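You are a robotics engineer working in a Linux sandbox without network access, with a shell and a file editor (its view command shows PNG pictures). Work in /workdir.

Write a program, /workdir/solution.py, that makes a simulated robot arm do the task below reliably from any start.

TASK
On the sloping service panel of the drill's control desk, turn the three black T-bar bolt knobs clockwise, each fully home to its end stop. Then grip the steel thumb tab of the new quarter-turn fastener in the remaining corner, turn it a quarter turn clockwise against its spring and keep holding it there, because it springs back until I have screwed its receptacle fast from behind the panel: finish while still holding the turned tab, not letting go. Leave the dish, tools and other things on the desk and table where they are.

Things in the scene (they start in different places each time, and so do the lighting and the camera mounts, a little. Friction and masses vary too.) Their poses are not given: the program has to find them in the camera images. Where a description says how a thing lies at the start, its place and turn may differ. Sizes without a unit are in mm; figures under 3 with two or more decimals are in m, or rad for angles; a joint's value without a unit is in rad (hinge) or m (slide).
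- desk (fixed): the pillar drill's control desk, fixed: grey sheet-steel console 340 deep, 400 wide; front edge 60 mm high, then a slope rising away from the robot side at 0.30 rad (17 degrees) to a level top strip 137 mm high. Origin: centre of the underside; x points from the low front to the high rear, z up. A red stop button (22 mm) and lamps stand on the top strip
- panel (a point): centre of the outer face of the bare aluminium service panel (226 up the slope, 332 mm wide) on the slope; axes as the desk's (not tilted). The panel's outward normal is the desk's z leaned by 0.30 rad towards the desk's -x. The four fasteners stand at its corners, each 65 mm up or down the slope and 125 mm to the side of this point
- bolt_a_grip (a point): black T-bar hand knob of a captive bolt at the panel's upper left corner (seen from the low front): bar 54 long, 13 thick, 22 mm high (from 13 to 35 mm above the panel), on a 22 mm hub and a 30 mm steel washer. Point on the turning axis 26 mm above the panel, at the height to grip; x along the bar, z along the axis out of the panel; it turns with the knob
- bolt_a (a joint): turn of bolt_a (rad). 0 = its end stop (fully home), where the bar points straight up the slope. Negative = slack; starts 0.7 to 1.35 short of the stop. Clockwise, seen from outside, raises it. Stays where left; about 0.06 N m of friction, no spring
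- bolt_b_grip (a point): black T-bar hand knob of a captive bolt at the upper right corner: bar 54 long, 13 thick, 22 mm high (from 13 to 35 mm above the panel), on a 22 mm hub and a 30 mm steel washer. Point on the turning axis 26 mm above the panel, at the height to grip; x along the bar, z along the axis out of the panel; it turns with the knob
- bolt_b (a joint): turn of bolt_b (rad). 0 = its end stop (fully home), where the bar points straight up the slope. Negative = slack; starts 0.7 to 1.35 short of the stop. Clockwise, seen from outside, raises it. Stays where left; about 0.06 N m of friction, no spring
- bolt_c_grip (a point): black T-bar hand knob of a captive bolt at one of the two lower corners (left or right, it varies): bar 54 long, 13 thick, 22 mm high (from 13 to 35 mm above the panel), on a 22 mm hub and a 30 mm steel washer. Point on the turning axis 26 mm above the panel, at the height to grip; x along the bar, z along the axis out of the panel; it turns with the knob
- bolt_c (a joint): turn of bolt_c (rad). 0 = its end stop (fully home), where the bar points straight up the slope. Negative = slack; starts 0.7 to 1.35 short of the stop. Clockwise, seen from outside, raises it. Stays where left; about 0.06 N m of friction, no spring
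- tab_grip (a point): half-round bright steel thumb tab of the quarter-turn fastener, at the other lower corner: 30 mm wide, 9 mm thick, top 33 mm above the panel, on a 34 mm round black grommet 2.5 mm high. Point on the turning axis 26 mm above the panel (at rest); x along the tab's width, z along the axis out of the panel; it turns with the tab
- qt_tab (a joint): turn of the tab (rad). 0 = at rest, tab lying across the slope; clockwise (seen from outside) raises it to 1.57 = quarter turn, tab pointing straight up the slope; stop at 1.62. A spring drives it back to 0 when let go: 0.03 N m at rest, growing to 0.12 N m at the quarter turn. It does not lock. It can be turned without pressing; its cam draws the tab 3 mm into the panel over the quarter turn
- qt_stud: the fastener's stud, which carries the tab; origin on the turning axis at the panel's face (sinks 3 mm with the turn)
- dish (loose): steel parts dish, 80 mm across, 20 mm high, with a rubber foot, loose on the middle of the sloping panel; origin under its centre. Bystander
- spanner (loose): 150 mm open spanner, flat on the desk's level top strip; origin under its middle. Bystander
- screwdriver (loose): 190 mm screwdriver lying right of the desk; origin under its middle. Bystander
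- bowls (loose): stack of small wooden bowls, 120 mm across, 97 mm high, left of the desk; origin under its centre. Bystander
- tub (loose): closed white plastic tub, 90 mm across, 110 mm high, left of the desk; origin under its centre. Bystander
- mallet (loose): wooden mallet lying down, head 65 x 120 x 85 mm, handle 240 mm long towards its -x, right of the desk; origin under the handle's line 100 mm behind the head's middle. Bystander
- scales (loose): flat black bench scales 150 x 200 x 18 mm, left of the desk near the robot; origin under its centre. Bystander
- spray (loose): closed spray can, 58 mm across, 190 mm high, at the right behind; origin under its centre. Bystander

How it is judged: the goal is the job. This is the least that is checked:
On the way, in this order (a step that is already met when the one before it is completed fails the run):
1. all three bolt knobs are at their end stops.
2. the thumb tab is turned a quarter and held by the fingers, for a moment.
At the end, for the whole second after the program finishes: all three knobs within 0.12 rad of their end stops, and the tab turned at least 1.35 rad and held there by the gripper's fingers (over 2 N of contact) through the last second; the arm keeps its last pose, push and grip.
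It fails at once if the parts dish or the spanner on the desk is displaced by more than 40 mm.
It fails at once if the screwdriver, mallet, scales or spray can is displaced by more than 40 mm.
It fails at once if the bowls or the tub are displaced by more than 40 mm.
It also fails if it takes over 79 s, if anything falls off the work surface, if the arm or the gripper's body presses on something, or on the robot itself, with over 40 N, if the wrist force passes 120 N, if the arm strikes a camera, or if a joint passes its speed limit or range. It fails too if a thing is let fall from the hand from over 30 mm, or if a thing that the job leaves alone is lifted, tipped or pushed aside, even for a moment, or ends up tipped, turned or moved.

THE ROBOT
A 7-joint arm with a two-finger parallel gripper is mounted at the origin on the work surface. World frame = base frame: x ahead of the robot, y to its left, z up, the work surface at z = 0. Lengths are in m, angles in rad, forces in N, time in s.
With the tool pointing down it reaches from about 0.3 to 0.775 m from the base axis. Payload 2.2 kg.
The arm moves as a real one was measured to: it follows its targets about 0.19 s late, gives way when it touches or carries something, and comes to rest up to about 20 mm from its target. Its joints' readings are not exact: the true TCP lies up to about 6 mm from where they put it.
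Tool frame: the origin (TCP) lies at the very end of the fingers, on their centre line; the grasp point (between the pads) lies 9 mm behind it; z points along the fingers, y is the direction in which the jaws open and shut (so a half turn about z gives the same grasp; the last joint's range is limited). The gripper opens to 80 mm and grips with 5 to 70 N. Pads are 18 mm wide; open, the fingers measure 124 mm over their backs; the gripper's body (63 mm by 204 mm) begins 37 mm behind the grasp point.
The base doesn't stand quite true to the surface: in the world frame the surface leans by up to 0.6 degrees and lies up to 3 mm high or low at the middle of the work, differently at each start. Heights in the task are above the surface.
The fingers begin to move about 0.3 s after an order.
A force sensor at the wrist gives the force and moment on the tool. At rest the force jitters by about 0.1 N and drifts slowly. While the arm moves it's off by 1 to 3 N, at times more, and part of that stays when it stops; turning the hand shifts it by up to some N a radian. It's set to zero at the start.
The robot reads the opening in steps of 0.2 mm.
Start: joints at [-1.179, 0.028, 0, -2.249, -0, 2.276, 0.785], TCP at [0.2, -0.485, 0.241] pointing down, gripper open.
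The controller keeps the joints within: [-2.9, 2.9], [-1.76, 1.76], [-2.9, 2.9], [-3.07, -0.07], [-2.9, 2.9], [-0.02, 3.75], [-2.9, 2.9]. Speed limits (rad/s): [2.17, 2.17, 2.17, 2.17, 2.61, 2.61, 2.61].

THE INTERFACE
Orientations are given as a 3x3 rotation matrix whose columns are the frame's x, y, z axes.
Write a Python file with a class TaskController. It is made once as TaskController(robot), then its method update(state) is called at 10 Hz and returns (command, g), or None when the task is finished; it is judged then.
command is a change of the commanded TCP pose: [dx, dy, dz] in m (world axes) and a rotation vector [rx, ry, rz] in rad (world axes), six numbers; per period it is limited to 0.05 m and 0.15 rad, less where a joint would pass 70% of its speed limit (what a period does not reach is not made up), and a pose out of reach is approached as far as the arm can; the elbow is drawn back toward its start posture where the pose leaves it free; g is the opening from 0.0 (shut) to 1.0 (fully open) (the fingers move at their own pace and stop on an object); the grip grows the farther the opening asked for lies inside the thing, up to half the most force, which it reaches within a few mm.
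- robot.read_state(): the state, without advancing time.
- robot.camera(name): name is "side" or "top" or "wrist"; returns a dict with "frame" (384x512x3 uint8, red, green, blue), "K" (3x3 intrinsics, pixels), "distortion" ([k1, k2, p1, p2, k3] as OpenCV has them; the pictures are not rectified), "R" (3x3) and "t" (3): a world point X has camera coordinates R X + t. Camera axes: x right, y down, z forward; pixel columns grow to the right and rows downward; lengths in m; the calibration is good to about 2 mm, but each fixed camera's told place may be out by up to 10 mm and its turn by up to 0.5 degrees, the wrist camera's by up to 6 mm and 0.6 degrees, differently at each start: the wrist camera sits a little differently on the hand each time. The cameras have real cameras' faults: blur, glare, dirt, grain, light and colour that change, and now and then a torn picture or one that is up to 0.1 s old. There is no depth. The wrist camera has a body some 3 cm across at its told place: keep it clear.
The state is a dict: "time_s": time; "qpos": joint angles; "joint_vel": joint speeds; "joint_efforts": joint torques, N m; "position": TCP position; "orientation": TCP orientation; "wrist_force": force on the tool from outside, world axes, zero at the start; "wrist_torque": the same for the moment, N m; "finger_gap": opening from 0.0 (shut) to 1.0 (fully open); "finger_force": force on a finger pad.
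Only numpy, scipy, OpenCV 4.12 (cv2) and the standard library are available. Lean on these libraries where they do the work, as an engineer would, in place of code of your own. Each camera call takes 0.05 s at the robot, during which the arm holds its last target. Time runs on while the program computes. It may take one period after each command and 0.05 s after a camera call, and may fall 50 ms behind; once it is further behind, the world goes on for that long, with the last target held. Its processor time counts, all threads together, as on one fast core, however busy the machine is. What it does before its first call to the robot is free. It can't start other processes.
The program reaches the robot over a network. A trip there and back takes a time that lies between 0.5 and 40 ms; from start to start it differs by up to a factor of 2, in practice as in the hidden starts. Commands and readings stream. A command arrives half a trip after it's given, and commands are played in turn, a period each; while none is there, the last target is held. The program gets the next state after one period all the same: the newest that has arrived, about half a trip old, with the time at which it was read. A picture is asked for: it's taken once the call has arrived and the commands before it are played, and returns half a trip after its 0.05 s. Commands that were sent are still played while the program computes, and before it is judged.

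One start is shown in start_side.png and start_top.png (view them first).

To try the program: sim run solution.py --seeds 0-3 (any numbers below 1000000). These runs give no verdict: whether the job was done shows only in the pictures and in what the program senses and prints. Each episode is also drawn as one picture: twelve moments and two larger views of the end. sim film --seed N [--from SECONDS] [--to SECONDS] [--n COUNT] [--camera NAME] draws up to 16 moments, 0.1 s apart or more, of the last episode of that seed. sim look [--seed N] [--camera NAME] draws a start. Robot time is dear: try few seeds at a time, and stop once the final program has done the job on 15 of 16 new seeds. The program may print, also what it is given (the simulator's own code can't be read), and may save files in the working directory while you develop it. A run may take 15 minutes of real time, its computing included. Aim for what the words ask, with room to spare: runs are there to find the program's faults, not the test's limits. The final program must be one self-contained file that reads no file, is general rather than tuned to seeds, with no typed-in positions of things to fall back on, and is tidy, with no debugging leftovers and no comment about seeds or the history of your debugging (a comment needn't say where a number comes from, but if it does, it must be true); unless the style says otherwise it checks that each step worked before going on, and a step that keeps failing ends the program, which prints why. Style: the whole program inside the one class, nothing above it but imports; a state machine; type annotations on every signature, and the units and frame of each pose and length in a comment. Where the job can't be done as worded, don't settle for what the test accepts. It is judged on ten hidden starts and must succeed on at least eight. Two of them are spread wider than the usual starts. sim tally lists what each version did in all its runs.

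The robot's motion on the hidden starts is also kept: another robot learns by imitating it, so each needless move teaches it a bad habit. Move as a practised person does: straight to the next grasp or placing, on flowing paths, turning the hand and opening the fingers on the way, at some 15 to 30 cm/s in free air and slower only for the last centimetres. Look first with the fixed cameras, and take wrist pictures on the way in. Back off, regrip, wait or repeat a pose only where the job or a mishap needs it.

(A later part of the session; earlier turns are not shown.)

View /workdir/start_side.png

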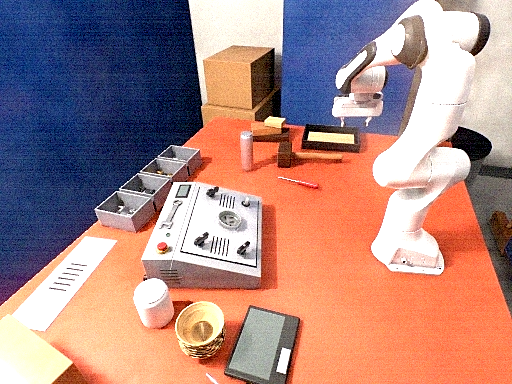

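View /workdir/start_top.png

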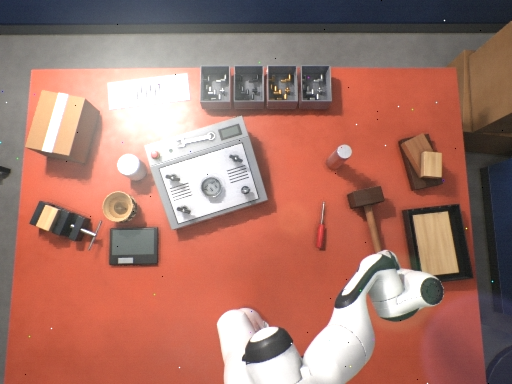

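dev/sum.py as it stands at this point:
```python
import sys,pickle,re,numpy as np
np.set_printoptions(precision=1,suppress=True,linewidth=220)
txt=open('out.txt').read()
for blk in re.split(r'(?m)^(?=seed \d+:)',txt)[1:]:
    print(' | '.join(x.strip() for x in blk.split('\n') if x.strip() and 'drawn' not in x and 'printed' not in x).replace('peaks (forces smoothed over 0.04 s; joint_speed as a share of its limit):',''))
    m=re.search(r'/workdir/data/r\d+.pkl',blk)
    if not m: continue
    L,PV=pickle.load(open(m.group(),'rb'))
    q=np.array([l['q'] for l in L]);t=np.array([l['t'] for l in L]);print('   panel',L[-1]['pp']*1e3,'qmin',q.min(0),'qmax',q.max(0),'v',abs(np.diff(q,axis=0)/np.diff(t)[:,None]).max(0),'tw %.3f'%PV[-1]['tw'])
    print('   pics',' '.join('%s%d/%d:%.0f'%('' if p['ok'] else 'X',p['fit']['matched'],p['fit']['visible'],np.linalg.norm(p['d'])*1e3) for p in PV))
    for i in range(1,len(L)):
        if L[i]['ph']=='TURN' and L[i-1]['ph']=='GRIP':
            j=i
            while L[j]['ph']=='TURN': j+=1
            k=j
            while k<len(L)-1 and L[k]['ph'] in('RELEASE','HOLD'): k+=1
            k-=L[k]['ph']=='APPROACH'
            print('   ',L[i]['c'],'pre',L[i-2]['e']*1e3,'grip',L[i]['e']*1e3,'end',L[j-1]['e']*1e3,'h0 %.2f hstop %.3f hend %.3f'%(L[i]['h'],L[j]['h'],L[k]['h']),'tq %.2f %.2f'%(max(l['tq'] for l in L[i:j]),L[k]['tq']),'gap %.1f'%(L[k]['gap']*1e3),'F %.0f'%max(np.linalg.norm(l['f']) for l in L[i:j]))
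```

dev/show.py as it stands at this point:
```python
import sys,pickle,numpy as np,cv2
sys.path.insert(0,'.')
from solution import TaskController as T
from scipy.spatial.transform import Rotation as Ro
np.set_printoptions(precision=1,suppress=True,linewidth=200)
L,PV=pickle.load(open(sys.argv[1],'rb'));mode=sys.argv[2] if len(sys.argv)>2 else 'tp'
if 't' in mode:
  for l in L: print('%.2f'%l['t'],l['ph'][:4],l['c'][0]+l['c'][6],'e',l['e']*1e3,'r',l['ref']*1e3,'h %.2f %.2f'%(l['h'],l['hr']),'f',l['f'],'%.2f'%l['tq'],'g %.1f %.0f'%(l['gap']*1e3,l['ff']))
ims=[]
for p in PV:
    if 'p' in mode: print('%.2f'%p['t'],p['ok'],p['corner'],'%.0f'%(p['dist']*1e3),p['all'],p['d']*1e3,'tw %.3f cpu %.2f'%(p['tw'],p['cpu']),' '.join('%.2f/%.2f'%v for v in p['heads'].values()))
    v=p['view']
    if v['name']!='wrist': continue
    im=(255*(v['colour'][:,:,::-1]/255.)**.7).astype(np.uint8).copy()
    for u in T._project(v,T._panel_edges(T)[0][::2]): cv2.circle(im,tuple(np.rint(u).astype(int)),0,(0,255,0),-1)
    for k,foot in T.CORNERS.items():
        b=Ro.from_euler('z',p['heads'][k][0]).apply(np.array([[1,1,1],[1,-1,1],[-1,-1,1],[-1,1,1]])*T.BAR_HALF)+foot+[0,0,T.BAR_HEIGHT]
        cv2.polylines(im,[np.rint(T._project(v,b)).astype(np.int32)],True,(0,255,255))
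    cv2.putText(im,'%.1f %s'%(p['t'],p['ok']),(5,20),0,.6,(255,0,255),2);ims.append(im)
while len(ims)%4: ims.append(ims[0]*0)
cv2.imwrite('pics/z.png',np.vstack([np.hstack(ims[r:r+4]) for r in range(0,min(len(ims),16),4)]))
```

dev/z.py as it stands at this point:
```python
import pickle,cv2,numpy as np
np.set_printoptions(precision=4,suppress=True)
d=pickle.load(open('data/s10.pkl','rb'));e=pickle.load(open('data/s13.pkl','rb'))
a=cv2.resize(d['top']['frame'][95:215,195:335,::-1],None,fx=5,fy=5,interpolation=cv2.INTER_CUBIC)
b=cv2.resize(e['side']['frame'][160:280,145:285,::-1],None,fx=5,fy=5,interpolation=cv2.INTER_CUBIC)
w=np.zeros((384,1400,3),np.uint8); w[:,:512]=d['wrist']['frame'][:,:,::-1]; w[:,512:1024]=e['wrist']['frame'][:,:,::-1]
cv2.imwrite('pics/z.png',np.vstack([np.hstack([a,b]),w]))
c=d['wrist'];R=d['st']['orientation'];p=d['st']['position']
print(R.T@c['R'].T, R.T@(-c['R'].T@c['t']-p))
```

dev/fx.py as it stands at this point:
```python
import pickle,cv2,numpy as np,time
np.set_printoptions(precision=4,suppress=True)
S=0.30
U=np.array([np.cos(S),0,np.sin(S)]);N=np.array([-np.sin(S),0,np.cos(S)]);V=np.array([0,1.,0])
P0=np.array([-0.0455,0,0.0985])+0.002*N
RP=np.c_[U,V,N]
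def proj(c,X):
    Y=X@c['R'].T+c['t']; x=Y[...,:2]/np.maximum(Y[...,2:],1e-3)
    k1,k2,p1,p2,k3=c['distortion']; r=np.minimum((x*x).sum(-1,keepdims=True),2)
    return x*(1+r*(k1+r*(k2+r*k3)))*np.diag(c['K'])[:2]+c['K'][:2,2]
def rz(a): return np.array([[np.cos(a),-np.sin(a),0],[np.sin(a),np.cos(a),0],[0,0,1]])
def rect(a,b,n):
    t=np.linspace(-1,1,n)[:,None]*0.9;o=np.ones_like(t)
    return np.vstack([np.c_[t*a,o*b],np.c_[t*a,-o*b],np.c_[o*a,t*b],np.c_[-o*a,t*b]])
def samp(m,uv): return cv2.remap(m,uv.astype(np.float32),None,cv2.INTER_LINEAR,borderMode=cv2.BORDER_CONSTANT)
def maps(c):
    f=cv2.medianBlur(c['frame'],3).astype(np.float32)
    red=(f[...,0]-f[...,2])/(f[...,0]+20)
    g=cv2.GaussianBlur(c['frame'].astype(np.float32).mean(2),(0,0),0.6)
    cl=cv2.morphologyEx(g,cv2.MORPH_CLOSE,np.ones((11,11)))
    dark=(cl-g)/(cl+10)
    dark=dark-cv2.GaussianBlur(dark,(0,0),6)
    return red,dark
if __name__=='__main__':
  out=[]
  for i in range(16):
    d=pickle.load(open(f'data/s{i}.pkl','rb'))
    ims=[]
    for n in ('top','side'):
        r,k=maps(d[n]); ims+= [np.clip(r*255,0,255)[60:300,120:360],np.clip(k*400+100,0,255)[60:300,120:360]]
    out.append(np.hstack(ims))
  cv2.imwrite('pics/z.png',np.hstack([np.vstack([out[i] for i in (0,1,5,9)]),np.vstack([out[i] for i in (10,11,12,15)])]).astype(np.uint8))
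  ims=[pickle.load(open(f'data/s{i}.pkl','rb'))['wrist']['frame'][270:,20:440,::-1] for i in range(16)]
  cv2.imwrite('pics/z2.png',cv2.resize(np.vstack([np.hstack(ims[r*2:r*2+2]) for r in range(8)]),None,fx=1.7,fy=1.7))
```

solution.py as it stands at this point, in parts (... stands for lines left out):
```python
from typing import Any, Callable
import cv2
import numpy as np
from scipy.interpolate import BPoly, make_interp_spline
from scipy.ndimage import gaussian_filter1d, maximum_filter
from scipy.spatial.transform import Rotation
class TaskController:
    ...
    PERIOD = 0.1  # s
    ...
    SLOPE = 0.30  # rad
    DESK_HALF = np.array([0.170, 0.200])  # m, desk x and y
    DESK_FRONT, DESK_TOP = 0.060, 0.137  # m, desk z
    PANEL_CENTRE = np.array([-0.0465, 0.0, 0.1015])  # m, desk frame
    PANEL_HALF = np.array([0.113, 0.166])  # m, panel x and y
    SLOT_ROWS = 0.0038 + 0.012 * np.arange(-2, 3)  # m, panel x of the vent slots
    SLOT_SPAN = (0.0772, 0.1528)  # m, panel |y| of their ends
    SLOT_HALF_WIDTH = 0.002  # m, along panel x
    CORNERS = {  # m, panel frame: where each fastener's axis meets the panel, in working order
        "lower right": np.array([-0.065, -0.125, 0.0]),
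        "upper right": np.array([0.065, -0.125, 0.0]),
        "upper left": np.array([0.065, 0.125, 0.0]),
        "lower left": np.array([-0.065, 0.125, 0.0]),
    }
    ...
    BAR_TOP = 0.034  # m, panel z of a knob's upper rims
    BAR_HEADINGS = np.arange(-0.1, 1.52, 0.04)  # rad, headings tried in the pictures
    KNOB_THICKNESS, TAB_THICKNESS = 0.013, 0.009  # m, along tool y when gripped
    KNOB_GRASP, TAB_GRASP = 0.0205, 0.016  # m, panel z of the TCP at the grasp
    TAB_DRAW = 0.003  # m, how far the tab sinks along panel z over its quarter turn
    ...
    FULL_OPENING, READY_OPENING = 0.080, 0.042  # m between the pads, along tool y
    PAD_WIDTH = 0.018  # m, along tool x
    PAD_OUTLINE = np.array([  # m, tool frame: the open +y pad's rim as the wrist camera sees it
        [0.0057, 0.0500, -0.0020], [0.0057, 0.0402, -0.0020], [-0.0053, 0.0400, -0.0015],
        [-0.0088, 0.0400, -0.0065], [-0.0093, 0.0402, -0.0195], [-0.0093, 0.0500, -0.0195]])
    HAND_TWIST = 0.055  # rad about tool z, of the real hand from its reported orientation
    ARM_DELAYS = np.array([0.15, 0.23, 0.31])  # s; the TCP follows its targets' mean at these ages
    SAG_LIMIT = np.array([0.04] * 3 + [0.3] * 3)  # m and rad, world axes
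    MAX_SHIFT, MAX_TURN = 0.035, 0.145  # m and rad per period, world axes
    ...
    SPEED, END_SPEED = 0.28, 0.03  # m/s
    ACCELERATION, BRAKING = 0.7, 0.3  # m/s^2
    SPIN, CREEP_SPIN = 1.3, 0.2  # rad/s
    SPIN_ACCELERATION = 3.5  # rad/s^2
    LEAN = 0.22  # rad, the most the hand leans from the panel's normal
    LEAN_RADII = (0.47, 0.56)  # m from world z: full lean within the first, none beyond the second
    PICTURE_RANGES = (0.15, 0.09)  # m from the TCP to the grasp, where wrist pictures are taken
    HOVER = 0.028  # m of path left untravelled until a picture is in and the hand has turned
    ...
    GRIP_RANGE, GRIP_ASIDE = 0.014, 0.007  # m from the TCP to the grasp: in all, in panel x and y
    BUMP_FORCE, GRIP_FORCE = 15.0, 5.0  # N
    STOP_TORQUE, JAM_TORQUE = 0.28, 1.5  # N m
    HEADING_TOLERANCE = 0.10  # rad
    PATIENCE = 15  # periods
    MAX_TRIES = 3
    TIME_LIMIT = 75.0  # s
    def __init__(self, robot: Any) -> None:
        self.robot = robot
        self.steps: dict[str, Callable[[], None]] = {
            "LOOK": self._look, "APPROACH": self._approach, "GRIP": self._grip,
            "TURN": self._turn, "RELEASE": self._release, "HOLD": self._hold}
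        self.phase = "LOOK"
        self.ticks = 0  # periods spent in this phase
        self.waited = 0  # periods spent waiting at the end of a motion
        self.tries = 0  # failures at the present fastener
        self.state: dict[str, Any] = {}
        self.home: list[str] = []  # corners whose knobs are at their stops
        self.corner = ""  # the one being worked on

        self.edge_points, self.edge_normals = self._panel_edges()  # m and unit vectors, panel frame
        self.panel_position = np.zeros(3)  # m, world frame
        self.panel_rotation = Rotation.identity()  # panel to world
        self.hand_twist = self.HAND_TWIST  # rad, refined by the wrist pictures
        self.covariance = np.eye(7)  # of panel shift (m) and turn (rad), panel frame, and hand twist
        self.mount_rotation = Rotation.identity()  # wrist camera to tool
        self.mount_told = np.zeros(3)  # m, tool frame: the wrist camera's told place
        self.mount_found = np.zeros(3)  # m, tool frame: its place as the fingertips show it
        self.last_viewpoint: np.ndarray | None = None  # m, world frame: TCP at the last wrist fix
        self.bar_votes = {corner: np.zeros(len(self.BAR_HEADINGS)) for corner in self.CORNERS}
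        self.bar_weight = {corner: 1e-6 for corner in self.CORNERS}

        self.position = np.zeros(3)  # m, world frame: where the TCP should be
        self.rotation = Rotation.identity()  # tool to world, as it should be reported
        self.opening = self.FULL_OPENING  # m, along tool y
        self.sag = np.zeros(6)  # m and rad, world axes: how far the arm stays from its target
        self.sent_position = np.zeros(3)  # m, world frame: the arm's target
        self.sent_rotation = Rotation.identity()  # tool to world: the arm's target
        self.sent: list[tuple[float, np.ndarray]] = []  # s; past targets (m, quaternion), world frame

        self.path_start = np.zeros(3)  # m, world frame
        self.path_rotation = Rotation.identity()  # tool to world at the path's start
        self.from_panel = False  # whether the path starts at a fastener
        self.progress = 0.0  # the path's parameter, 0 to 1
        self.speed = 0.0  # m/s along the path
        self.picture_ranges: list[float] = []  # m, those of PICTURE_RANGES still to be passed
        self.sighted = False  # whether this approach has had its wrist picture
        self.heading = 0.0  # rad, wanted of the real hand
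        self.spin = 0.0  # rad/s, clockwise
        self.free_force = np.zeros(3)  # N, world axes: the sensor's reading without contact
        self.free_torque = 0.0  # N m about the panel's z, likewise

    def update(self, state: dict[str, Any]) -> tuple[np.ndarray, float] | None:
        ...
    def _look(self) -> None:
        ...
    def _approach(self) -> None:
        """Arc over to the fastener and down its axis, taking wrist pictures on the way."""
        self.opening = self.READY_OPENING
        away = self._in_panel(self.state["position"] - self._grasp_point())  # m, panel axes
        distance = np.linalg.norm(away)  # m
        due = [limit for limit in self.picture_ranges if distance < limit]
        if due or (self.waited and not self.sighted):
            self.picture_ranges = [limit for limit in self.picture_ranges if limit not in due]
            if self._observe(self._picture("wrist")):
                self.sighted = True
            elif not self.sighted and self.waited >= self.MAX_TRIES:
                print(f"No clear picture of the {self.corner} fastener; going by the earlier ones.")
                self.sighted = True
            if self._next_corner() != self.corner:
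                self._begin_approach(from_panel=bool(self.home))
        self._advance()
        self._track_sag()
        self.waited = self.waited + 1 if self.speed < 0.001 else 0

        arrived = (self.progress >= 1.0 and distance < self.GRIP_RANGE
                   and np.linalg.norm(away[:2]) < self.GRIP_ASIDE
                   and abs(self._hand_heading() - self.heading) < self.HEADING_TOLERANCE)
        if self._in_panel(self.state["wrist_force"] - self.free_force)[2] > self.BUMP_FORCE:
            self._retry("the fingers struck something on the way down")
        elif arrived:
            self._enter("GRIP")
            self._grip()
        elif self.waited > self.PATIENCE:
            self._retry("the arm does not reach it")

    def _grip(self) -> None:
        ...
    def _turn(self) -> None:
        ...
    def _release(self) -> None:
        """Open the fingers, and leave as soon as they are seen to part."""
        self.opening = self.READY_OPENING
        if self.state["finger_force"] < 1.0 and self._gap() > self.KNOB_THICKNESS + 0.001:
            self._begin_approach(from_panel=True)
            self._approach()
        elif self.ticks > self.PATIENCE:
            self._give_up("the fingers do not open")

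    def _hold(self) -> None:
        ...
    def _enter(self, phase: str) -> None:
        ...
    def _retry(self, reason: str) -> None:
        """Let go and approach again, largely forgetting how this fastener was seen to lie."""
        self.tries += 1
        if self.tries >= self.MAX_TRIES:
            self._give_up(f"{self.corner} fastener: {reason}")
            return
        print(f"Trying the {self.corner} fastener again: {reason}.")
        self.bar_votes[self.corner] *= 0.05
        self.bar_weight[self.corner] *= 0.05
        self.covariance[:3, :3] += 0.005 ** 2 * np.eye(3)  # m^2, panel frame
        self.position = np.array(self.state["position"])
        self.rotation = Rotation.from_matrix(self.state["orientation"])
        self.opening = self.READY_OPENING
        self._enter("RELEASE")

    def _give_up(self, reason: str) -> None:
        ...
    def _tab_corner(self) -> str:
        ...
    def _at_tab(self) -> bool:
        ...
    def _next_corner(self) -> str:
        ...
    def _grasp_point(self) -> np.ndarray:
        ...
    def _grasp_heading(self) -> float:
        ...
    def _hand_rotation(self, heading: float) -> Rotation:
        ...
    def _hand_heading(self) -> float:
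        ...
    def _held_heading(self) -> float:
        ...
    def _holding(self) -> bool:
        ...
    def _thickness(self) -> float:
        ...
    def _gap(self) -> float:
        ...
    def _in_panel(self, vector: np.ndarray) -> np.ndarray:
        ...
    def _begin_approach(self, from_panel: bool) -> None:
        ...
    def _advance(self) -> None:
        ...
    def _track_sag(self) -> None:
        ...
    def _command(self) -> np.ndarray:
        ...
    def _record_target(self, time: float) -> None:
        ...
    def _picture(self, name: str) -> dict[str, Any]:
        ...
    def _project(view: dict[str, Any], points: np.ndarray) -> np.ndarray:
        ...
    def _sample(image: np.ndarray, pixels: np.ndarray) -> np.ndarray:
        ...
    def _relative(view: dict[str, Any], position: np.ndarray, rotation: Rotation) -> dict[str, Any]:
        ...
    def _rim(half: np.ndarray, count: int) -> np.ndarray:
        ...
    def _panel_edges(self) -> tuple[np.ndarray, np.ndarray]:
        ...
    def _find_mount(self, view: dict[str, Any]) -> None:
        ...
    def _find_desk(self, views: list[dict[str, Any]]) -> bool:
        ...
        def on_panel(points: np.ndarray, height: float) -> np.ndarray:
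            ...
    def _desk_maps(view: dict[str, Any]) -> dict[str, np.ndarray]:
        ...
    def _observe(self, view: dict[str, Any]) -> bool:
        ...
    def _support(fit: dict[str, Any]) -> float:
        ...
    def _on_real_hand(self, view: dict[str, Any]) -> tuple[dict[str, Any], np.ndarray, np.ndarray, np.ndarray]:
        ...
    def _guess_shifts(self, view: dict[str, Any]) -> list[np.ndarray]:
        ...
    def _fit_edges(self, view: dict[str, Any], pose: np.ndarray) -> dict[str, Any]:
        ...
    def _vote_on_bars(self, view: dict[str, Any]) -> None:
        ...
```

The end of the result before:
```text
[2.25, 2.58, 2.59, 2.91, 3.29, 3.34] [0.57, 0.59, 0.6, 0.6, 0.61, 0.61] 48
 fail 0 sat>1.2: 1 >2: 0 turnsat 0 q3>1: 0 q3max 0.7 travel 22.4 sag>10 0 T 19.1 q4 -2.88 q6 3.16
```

```bash
cd /workdir; cat solution.py dev/tail.py > dev/probe.py; cat >> dev/probe.py <<'E'
_B2=TaskController
class TaskController(_B2):
    def _grasp_point(s):
        p=super()._grasp_point()
        if not s.home and s.tries==0:
            h=s._grasp_heading();p=p+s.panel_rotation.apply([-np.sin(h)*.026,np.cos(h)*.026,0])
        return p
    def _turn(s):
        if len(s.home) in(1,3) and s.tries==0 and s.ticks==8: return s._retry('injected')
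        super()._turn()
E
sim run dev/probe.py --seeds 7 > out.txt; python3 dev/sum.py; python3 dev/show.py $(grep -o '/workdir/data/r[0-9]*.pkl' out.txt) t | awk '$1>3.3 && $1<8.5 && NR%2'
```

```text
seed 7: ran (7.17 s, 0.09 s of it while the program computed) |  {'wrist_N': 22.75, 'joint_speed': 0.26} | Trying the upper right fastener again: the fingers struck something on the way down. | Giving up in RELEASE: the fingers do not open. | /workdir/data/r9634732420.pkl | 1 run
   panel [602.   83.3 106.1] qmin [-1.2 -0.2  0.  -2.4 -0.1  2.3 -0.1] qmax [-0.1  0.4  0.3 -2.1  0.2  2.8  0.8] v [0.5 0.6 0.2 0.3 0.4 0.4 0.6] tw 0.053
   pics 403/404:2 380/404:3 176/177:5 160/164:2
3.33 APPR ur e [-13.6  -6.5  50.4] r [-0.8 -0.9 17.6] h 0.80 0.78 f [-1.3  0.3 -0. ] 0.03 g 41.9 0
3.52 APPR ur e [-8.7 -3.1 32.1] r [-0.1 -0.1  5.5] h 0.80 0.78 f [-1.   0.2  0.8] 0.04 g 41.9 0
3.73 APPR ur e [-5.4 -2.2 16.7] r [0. 0. 0.] h 0.79 0.78 f [-1.7  0.2  0.3] 0.04 g 41.9 0
3.92 APPR ur e [-2.3 -2.3 14.9] r [0. 0. 0.] h 0.79 0.78 f [-6.8 -0.2 11. ] -0.06 g 41.9 5
4.12 APPR ur e [-2.3 -2.3 14.7] r [0. 0. 0.] h 0.79 0.78 f [-8.6  0.1 14.7] -0.07 g 41.9 7
4.33 RELE ur e [-20.5  16.2  14.6] r [-20.6  16.2  14.7] h 0.79 0.78 f [-10.1   0.6  18. ] -0.11 g 41.9 9
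4.53 RELE ur e [-20.4  16.1  14.7] r [-20.6  16.2  14.7] h 0.79 0.78 f [-5.7  0.7  8.9] -0.05 g 41.9 4
4.72 RELE ur e [-20.4  16.1  14.7] r [-20.6  16.2  14.7] h 0.79 0.78 f [-5.7  0.9  9.5] -0.04 g 41.9 5
4.92 RELE ur e [-20.3  16.2  14.7] r [-20.6  16.2  14.7] h 0.78 0.78 f [-5.8  0.7  9.5] -0.03 g 41.9 5
5.12 RELE ur e [-20.2  16.3  14.7] r [-20.6  16.2  14.7] h 0.78 0.78 f [-5.7  0.8  9.6] -0.03 g 41.9 5
5.33 RELE ur e [-20.2  16.4  14.7] r [-20.6  16.2  14.7] h 0.78 0.78 f [-6.1  0.7  9.5] -0.02 g 41.9 5
5.53 RELE ur e [-20.1  16.4  14.7] r [-20.6  16.2  14.7] h 0.77 0.78 f [-5.7  0.8  9.3] -0.03 g 41.9 4
5.72 RELE ur e [-20.   16.5  14.7] r [-20.6  16.2  14.7] h 0.77 0.78 f [-5.7  0.7  9.3] -0.03 g 41.9 4
Traceback (most recent call last):
  File "/workdir/dev/show.py", line 17, in <module>
    b=Ro.from_euler('z',p['heads'][k][0]).apply(np.array([[1,1,1],[1,-1,1],[-1,-1,1],[-1,1,1]])*T.BAR_HALF)+foot+[0,0,T.BAR_HEIGHT]
                                                                                                ^^^^^^^^^^
AttributeError: type object 'TaskController' has no attribute 'BAR_HALF'
```

```bash
cd /workdir; python3 - <<'E'
s=open('solution.py').read()
def rep(a,b):
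    global s
    assert s.count(a)==1,a
    s=s.replace(a,b)
rep('''        if self.state["finger_force"] < 1.0 and self._gap() > self.KNOB_THICKNESS + 0.001:
''','''        parted = self.state["finger_force"] < 1.0 and self._gap() > self.KNOB_THICKNESS + 0.001
        if parted or self._gap() > 0.9 * self.READY_OPENING:
''')
rep('''        self.position = np.array(self.state["position"])
        self.rotation = Rotation.from_matrix(self.state["orientation"])
        self.opening''','''        self.sag = np.zeros(6)
        self.position = np.array(self.state["position"])
        self.rotation = Rotation.from_matrix(self.state["orientation"])
        self.opening''')
open('solution.py','w').write(s)
E
sed -i 's/\*T.BAR_HALF)+foot+\[0,0,T.BAR_HEIGHT\]/*[.027,.0065,.011])+foot+[0,0,.024]/' dev/show.py
(cat solution.py dev/tail.py; sed -n '/^_B2=/,$p' dev/probe.py) > dev/p2.py;  sim run dev/p2.py --seeds 7 > out.txt; python3 dev/sum.py; python3 dev/show.py $(grep -o '/workdir/data/r[0-9]*.pkl' out.txt) t | awk '$1>4 && $1<8.5 && NR%2'
```

```text
seed 7: ran (33.3 s, 0.26 s of it while the program computed) |  {'wrist_N': 22.76, 'joint_speed': 0.65} | Trying the upper right fastener again: the fingers struck something on the way down. | Trying the upper right fastener again: the fingers struck something on the way down. | Trying the upper left fastener again: injected. | Trying the lower right fastener again: injected. | Three knobs are home; holding the tab, turned 1.60 rad. | /workdir/data/r9676243957.pkl | 1 run
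   panel [602.8  85.3 108.7] qmin [-1.2 -0.2 -0.4 -2.5 -0.3  2.3 -1. ] qmax [ 0.7  0.5  0.3 -1.9  0.4  3.1  1.2] v [0.5 0.6 0.3 0.5 0.6 0.4 1.7] tw 0.052
   pics 403/404:2 380/404:3 176/177:5 159/164:2 105/108:2 164/175:1 172/176:1 110/115:1 168/168:1 156/161:2 130/137:0 129/134:1
    upper right pre [ 1.  -0.1  1.4] grip [0.7 0.6 1.2] end [0.8 0.5 1.5] h0 0.78 hstop -0.020 hend -0.033 tq 0.11 0.60 gap 12.7 F 11
    upper left pre [ 1.4 -1.3  0.1] grip [ 0.4  0.6 -0.1] end [0.1 1.  0.1] h0 1.03 hstop 0.485 hend 0.347 tq 0.11 -0.14 gap 12.7 F 8
    upper left pre [ 0.2 -1.1  1.2] grip [0.3 1.3 1.7] end [0.3 1.3 1.8] h0 0.39 hstop -0.024 hend -0.043 tq 0.11 0.69 gap 12.9 F 4
    lower left pre [-0.7 -0.1  2.3] grip [-1.   0.4  2.1] end [-2.   2.7  2.4] h0 1.10 hstop -0.027 hend -0.042 tq 0.12 0.59 gap 12.9 F 11
    lower right pre [0.5 1.2 1.8] grip [0.2 0.9 1.5] end [0.1 0.9 1.5] h0 1.57 hstop 1.043 hend 0.959 tq 0.18 0.02 gap 11.5 F 9
    lower right pre [ 1.  -0.3  0.9] grip [-0.  -0.4  0.7] end [-0.4 -0.1  0.6] h0 1.57 hstop 0.022 hend -0.042 tq 0.55 0.64 gap 9.1 F 6
4.09 APPR ur e [-2.3 -2.3 14.8] r [0. 0. 0.] h 0.79 0.78 f [-6.6  0.1 10.3] -0.05 g 41.9 5
4.29 APPR ur e [-2.3 -2.3 14.6] r [0. 0. 0.] h 0.79 0.78 f [-8.4  0.4 14.6] -0.07 g 41.9 7
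4.49 RELE ur e [-20.5  16.2  14.5] r [-20.5  16.2  14.5] h 0.79 0.78 f [-9.8  0.6 17.6] -0.11 g 41.9 9
4.69 APPR ur e [-20.3  16.2  14.8] r [-20.2  15.9  35.5] h 0.78 0.78 f [-2.6  1.   4.9] 0.02 g 41.9 2
4.89 APPR ur e [-19.6  16.   15.9] r [-16.   12.6  76.8] h 0.78 0.78 f [-2.3  0.1 -0.3] 0.01 g 41.9 0
5.09 APPR ur e [-12.3  14.3  35. ] r [-4.   3.1 67.8] h 0.78 0.78 f [-1.8  1.  -0.9] 0.03 g 41.9 0
5.29 APPR ur e [-3.6  9.2 70.2] r [-1.5  1.2 45.7] h 0.78 0.78 f [-2.  -0.7  1.8] 0.03 g 41.9 0
5.49 APPR ur e [-6.6  3.2 66. ] r [-0.7  0.6 33.5] h 0.77 0.78 f [-1.5  0.5  0.5] 0.02 g 41.9 0
5.69 APPR ur e [-11.3   0.4  45. ] r [-0.5  0.4 28. ] h 0.77 0.78 f [-1.4 -0.4 -1.1] 0.02 g 41.9 0
5.89 APPR ur e [-9.4 -0.7 30.2] r [-0.3  0.2 20.9] h 0.78 0.78 f [-1.5  0.3  0.1] 0.02 g 41.9 0
6.19 APPR ur e [-4.   0.1 27.1] r [-0.  0.  7.] h 0.78 0.78 f [-1.5  0.2  0.4] 0.03 g 41.9 0
6.39 APPR ur e [-2.3  0.1 21. ] r [-0.   0.   0.5] h 0.78 0.78 f [-1.1  0.1  0.7] 0.03 g 41.9 0
6.59 GRIP ur e [-2.6  0.2  7.9] r [0. 0. 0.] h 0.78 0.78 f [0. 0. 0.] 0.00 g 41.9 0
6.79 GRIP ur e [-1.6 -0.   1.1] r [0. 0. 0.] h 0.78 0.78 f [0. 0. 0.] 0.00 g 41.9 0
6.99 GRIP ur e [ 0.5 -0.2  1.1] r [0. 0. 0.] h 0.78 0.78 f [0. 0. 0.] 0.00 g 39.4 0
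7.19 GRIP ur e [1.1 0.  1.4] r [0. 0. 0.] h 0.78 0.78 f [ 0.2 -0.1  0.2] -0.01 g 20.7 0
7.39 TURN ur e [0.7 0.5 1.2] r [0. 0. 0.] h 0.78 0.68 f [-4.9  0.7  7.1] 0.01 g 12.7 35
7.59 TURN ur e [0.7 0.4 1.2] r [0. 0. 0.] h 0.76 0.44 f [-4.7  1.8  7.9] 0.10 g 12.7 35
7.79 TURN ur e [0.7 0.4 1.2] r [0. 0. 0.] h 0.61 0.20 f [-4.5  1.3  7.2] 0.11 g 12.7 35
7.99 TURN ur e [0.7 0.5 1.3] r [0. 0. 0.] h 0.38 0.04 f [-4.8  0.4  9.5] 0.08 g 12.7 35
8.19 TURN ur e [0.8 0.5 1.5] r [0. 0. 0.] h 0.17 -0.04 f [-4.3  1.2  3. ] 0.08 g 12.7 35
8.39 TURN ur e [0.8 0.5 1.5] r [0. 0. 0.] h 0.04 -0.08 f [-4.3  1.4  2.6] 0.05 g 12.7 35
```

```bash
cd /workdir; python3 - <<'E'
s=open('solution.py').read()
a='''        if self._in_panel(self.state["wrist_force"] - self.free_force)[2] > self.BUMP_FORCE:
'''
assert a in s
s=s.replace(a,'''        push = self._in_panel(self.state["wrist_force"] - self.free_force)[2]  # N along panel z
        if self.progress > 0.8 and push > self.BUMP_FORCE:
''')
open('solution.py','w').write(s)
E
sim run solution.py --seeds 1000-1007 | tee f1.txt | grep -v 'printed\|drawn' | sed 's/peaks.*limit)://'; python3 -c "
import cv2,re,numpy as np
fs=re.findall(r'picture: (\S+)',open('f1.txt').read());ims=[cv2.imread(f)[675:] for f in fs];print(len(ims),ims[0].shape)
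ims=[np.hstack([cv2.resize(i[:,:600],(400,300)),cv2.resize(i[60:300,700:1120],(525,300),interpolation=cv2.INTER_CUBIC)]) for i in ims]
cv2.imwrite('pics/z.png',np.vstack([np.hstack(ims[r:r+2]) for r in range(0,len(ims),2)]))"
```

View /workdir/pics/z.png

```text
seed 1000: ran (22.17 s, 0.22 s of it while the program computed)
   {'wrist_N': 15.63, 'joint_speed': 0.56}
    Three knobs are home; holding the tab, turned 1.60 rad.
seed 1001: ran (22.36 s, 0.3 s of it while the program computed)
   {'wrist_N': 15.42, 'joint_speed': 0.56}
    Three knobs are home; holding the tab, turned 1.61 rad.
seed 1002: ran (23.1 s, 0.23 s of it while the program computed)
   {'wrist_N': 15.56, 'joint_speed': 0.5}
    Three knobs are home; holding the tab, turned 1.61 rad.
seed 1003: ran (21.09 s, 0.23 s of it while the program computed)
   {'wrist_N': 14.18, 'joint_speed': 0.44}
    Three knobs are home; holding the tab, turned 1.60 rad.
seed 1004: ran (22.59 s, 0.24 s of it while the program computed)
   {'wrist_N': 15.46, 'joint_speed': 0.64}
    Three knobs are home; holding the tab, turned 1.59 rad.
seed 1005: ran (21.76 s, 0.23 s of it while the program computed)
   {'wrist_N': 14.69, 'joint_speed': 0.5}
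    Three knobs are home; holding the tab, turned 1.59 rad.
seed 1006: ran (21.66 s, 0.19 s of it while the program computed)
   {'wrist_N': 13.27, 'joint_speed': 0.42}
    Three knobs are home; holding the tab, turned 1.59 rad.
seed 1007: ran (22.43 s, 0.23 s of it while the program computed)
   {'wrist_N': 15.01, 'joint_speed': 0.62}
    Three knobs are home; holding the tab, turned 1.61 rad.
8 run
8 (450, 1200, 3)
```

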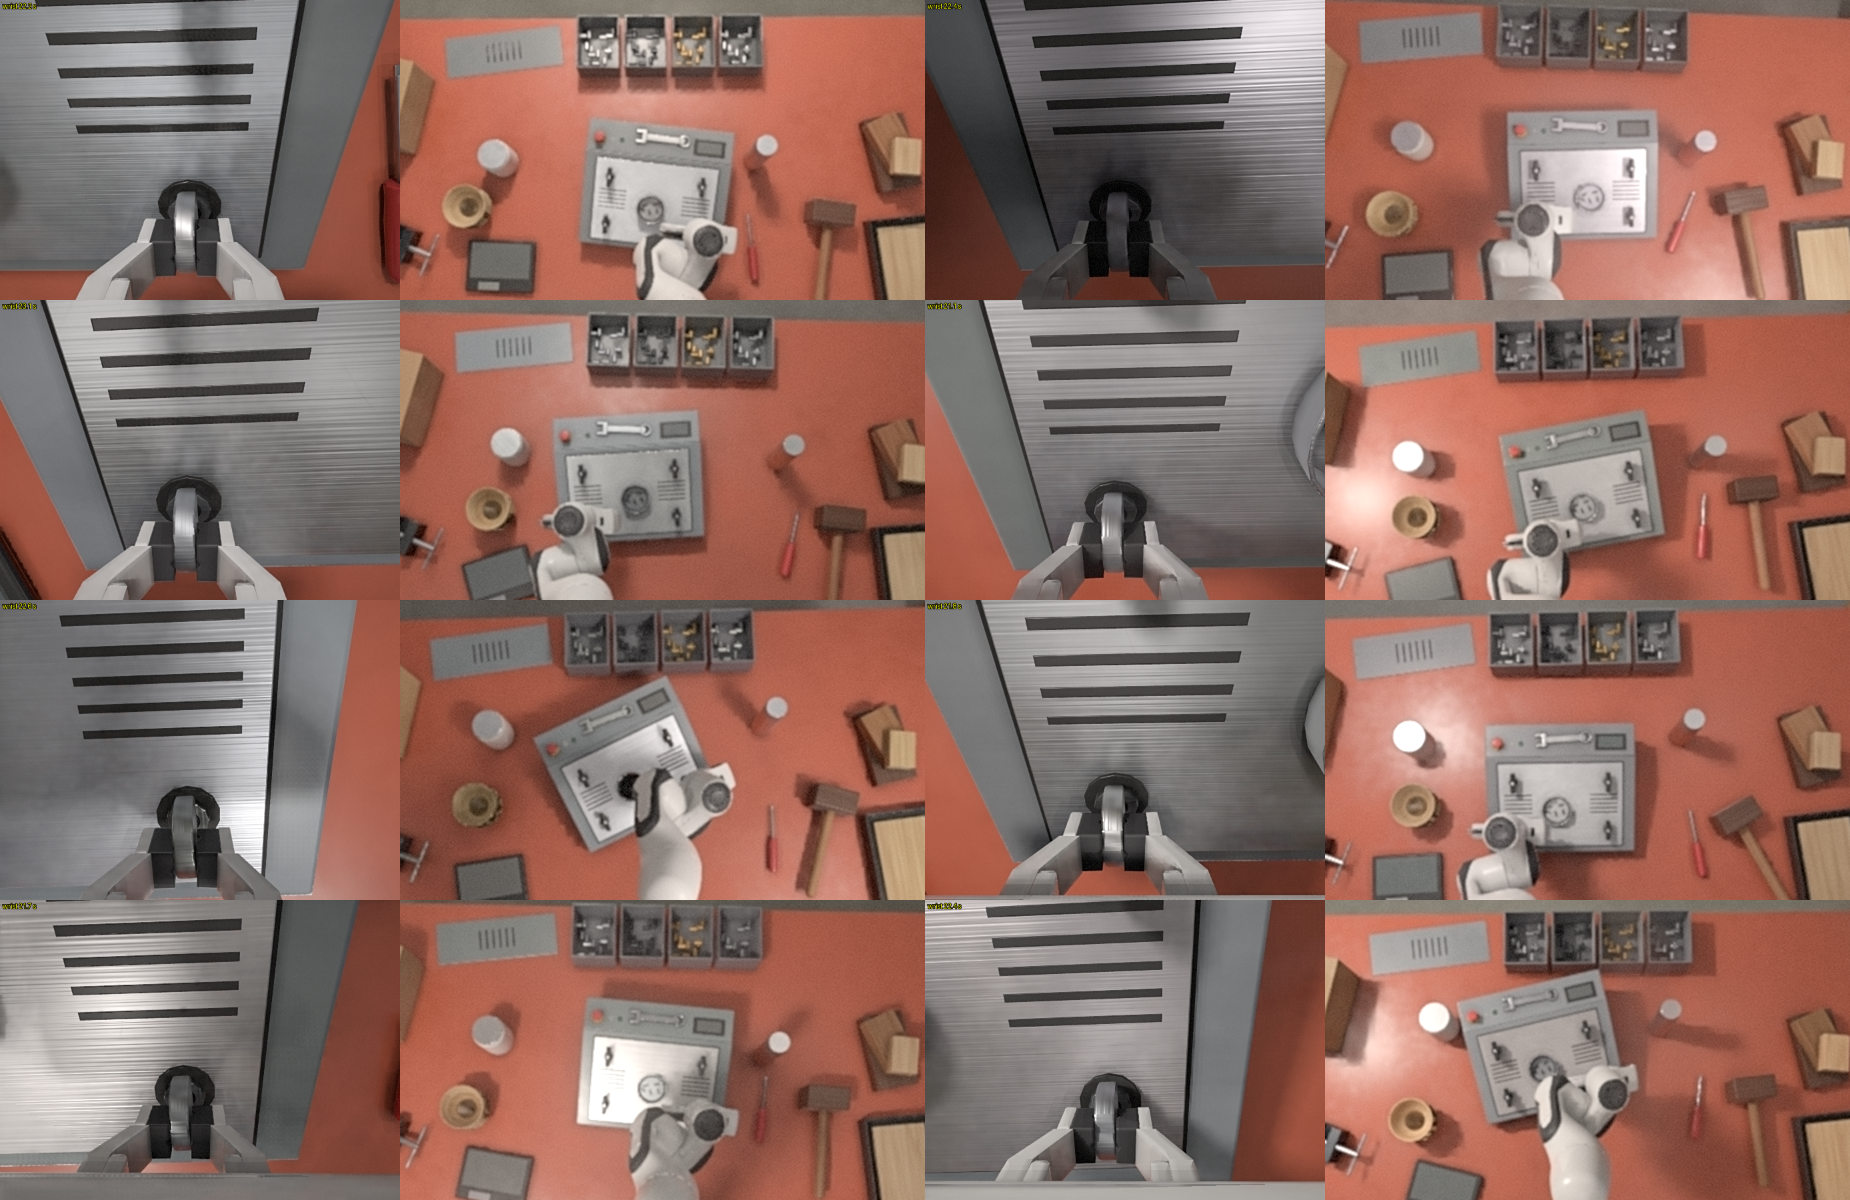

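```bash
cd /workdir; sim run solution.py --seeds 1008-1015 | tee f2.txt | grep -v 'printed\|drawn' | sed 's/peaks.*limit)://'; python3 -c "
import cv2,re,numpy as np
fs=re.findall(r'picture: (\S+)',open('f2.txt').read());ims=[cv2.imread(f)[675:] for f in fs]
ims=[np.hstack([cv2.resize(i[:,:600],(400,300)),cv2.resize(i[60:300,700:1120],(525,300),interpolation=cv2.INTER_CUBIC)]) for i in ims]
cv2.imwrite('pics/z.png',np.vstack([np.hstack(ims[r:r+2]) for r in range(0,len(ims),2)]))
fs=re.findall(r'picture: (\S+)',open('f1.txt').read()+open('f2.txt').read());o=[]
for f in fs:
    i=cv2.imread(f);a,b=[cv2.cvtColor(x,6) for x in(i[:225,:300],i[450:675,900:])];o.append(cv2.resize(np.dstack([b,b,a])[50:,20:260],None,fx=2,fy=2,interpolation=cv2.INTER_CUBIC))
cv2.imwrite('pics/z2.png',np.vstack([np.hstack(o[r:r+4]) for r in range(0,16,4)]))"; sim tally | tail -8
```

View /workdir/pics/z.png

View /workdir/pics/z2.png

```text
seed 1008: ran (22.0 s, 0.17 s of it while the program computed)
   {'wrist_N': 10.5, 'joint_speed': 0.44}
    Three knobs are home; holding the tab, turned 1.61 rad.
seed 1009: ran (22.17 s, 0.22 s of it while the program computed)
   {'wrist_N': 15.47, 'joint_speed': 0.47}
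    Three knobs are home; holding the tab, turned 1.61 rad.
seed 1010: ran (22.67 s, 0.22 s of it while the program computed)
   {'wrist_N': 14.62, 'joint_speed': 0.65}
    Three knobs are home; holding the tab, turned 1.60 rad.
seed 1011: ran (22.42 s, 0.19 s of it while the program computed)
   {'wrist_N': 13.37, 'joint_speed': 0.51}
    Three knobs are home; holding the tab, turned 1.60 rad.
seed 1012: ran (23.31 s, 0.16 s of it while the program computed)
   {'wrist_N': 14.66, 'joint_speed': 0.71}
    Three knobs are home; holding the tab, turned 1.60 rad.
seed 1013: ran (22.17 s, 0.21 s of it while the program computed)
   {'wrist_N': 15.92, 'joint_speed': 0.45}
    Three knobs are home; holding the tab, turned 1.60 rad.
seed 1014: ran (21.6 s, 0.27 s of it while the program computed)
   {'wrist_N': 14.13, 'joint_speed': 0.43}
    Three knobs are home; holding the tab, turned 1.61 rad.
seed 1015: ran (21.64 s, 0.28 s of it while the program computed)
   {'wrist_N': 12.92, 'joint_speed': 0.47}
    Three knobs are home; holding the tab, turned 1.59 rad.
8 run
version 6, dev/logged.py: 1 runs, on seeds 0; peak wrist force 11 N, highest fall 0 mm, largest shift of a thing to be left alone 0 mm
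version 7, dev/probe.py: 1 runs, on seeds 2; peak wrist force 17 N, highest fall 0 mm, largest shift of a thing to be left alone 0 mm
version 8, dev/probe.py: 1 runs, on seeds 2; peak wrist force 10 N, highest fall 0 mm, largest shift of a thing to be left alone 0 mm
version 9, dev/logged.py: 4 runs, on seeds 1-4; peak wrist force 18 N, highest fall 0 mm, largest shift of a thing to be left alone 0 mm
version 10, dev/logged.py: 4 runs, on seeds 1-2,5-6; peak wrist force 15 N, highest fall 0 mm, largest shift of a thing to be left alone 0 mm
version 11, dev/probe.py: 1 runs, on seeds 7; peak wrist force 23 N, highest fall 0 mm, largest shift of a thing to be left alone 0 mm
version 12, dev/p2.py: 1 runs, on seeds 7; peak wrist force 23 N, highest fall 0 mm, largest shift of a thing to be left alone 0 mm
version 13, solution.py as it stands: 16 runs, on seeds 1000-1015; peak wrist force 16 N, highest fall 0 mm, largest shift of a thing to be left alone 0 mm
```

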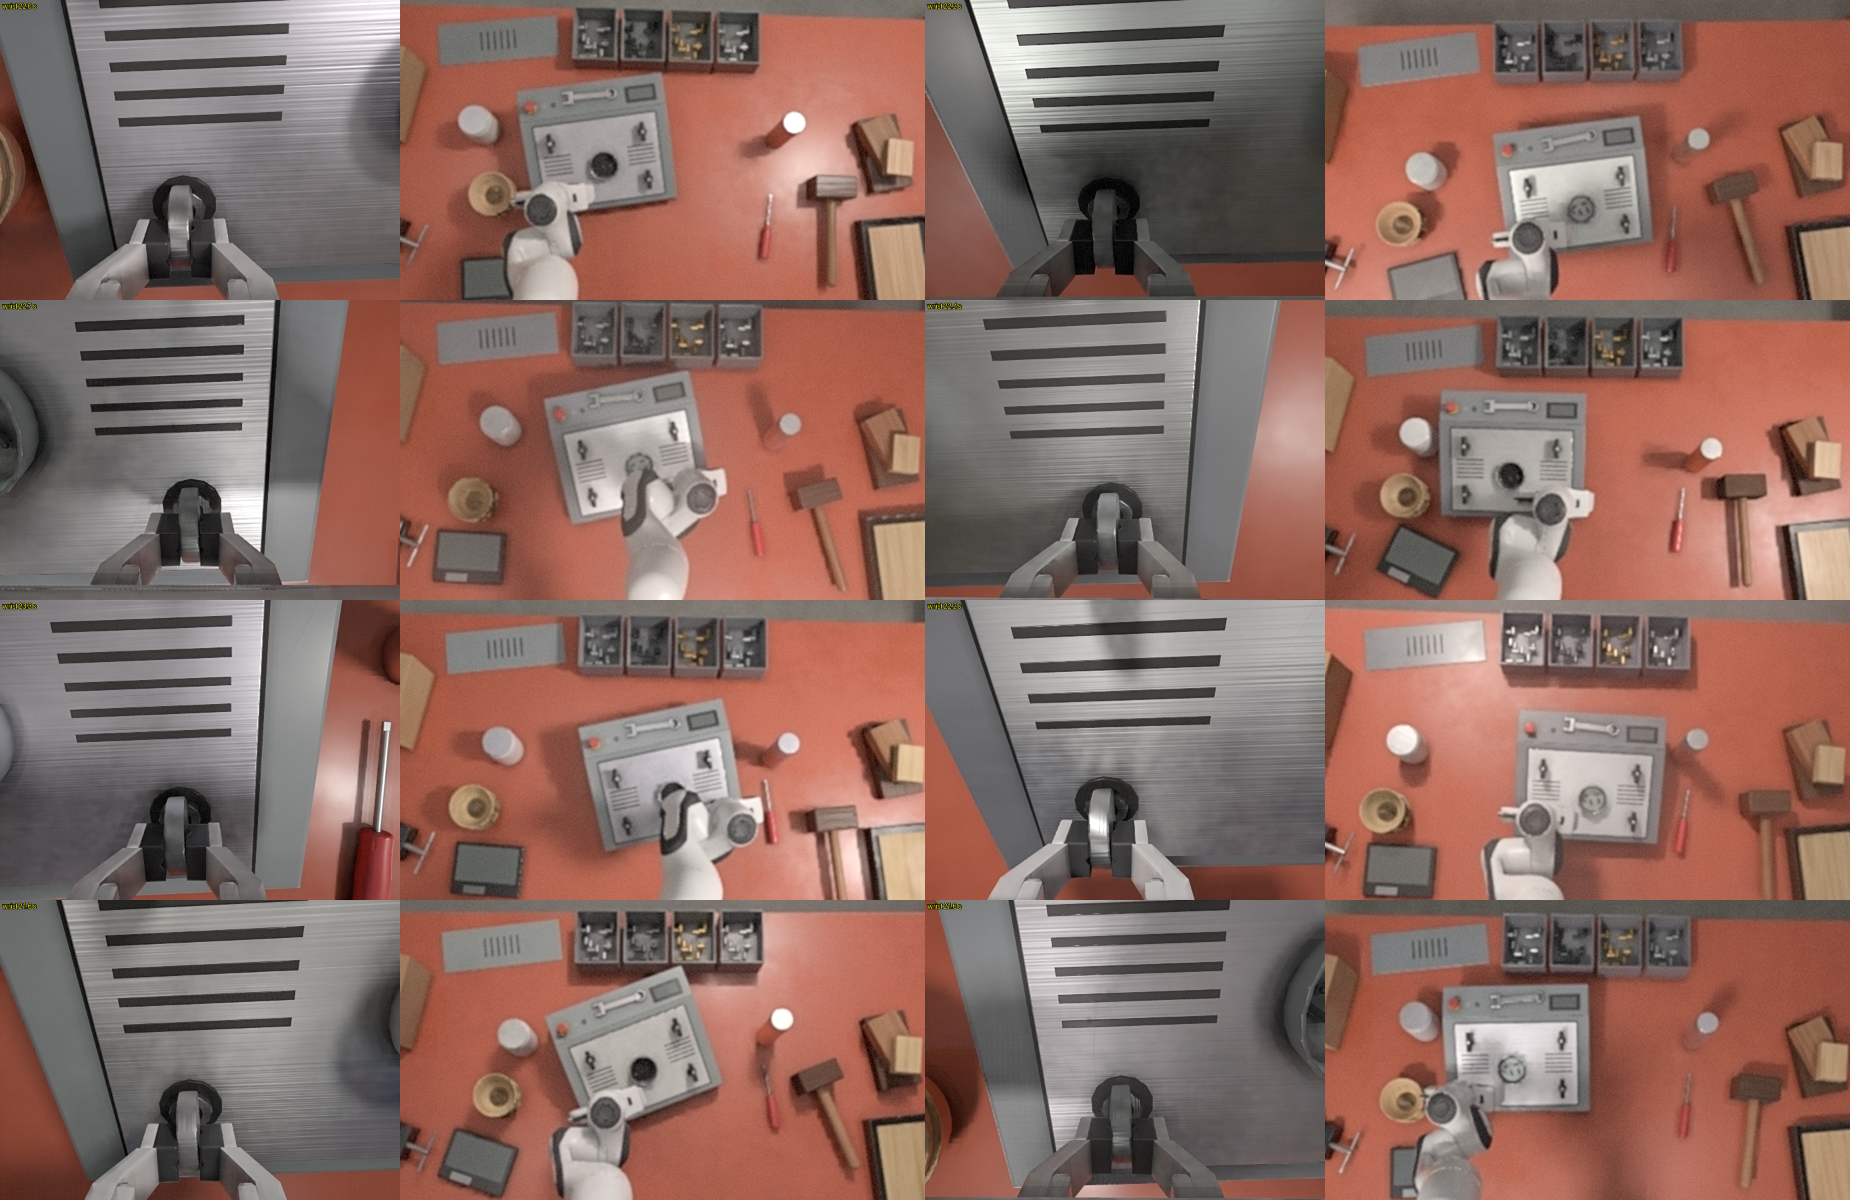

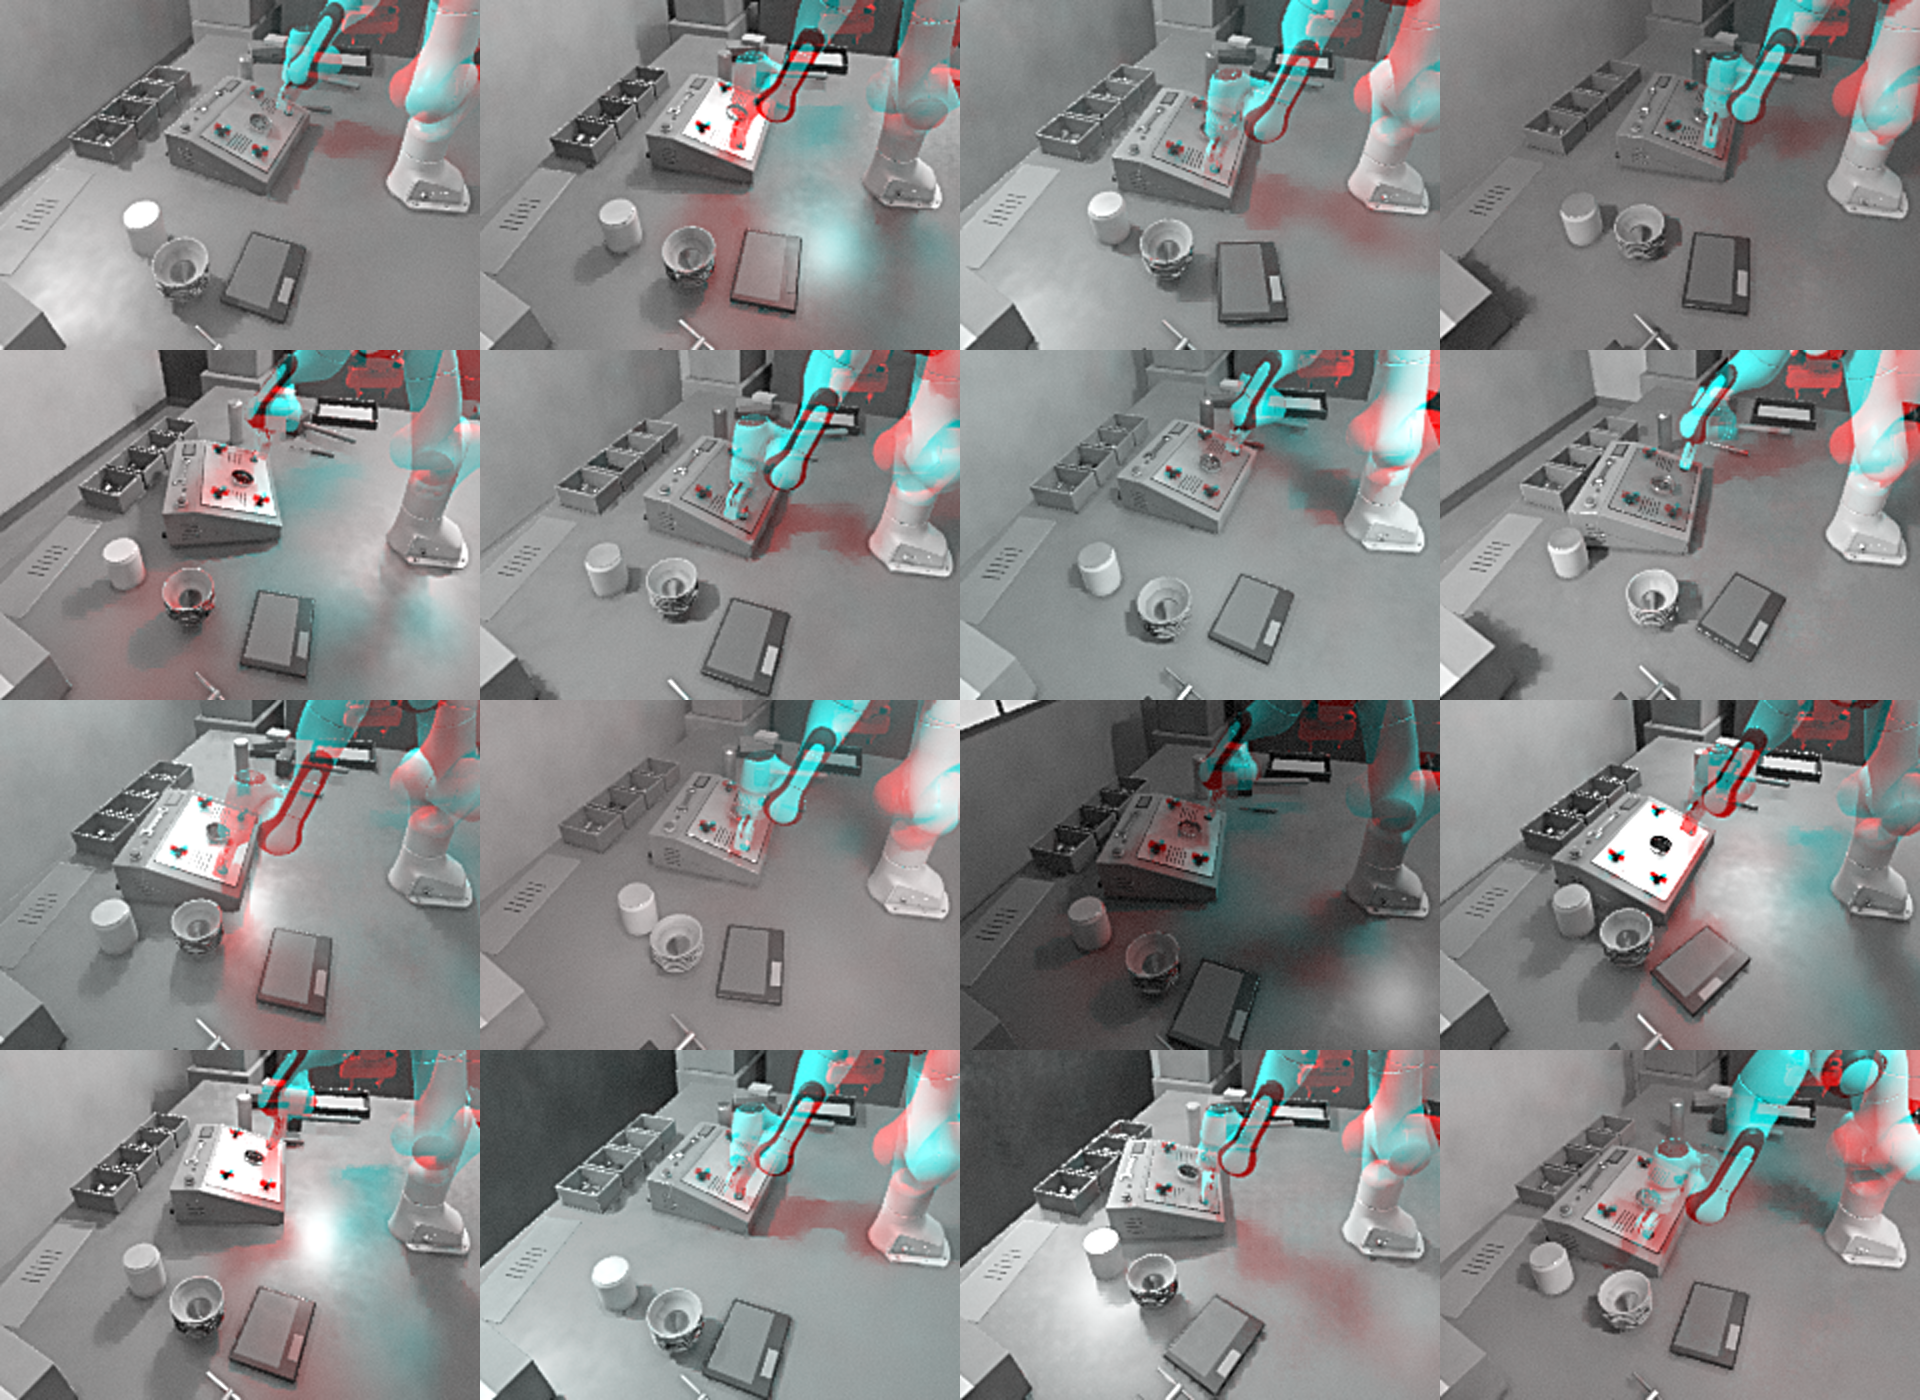

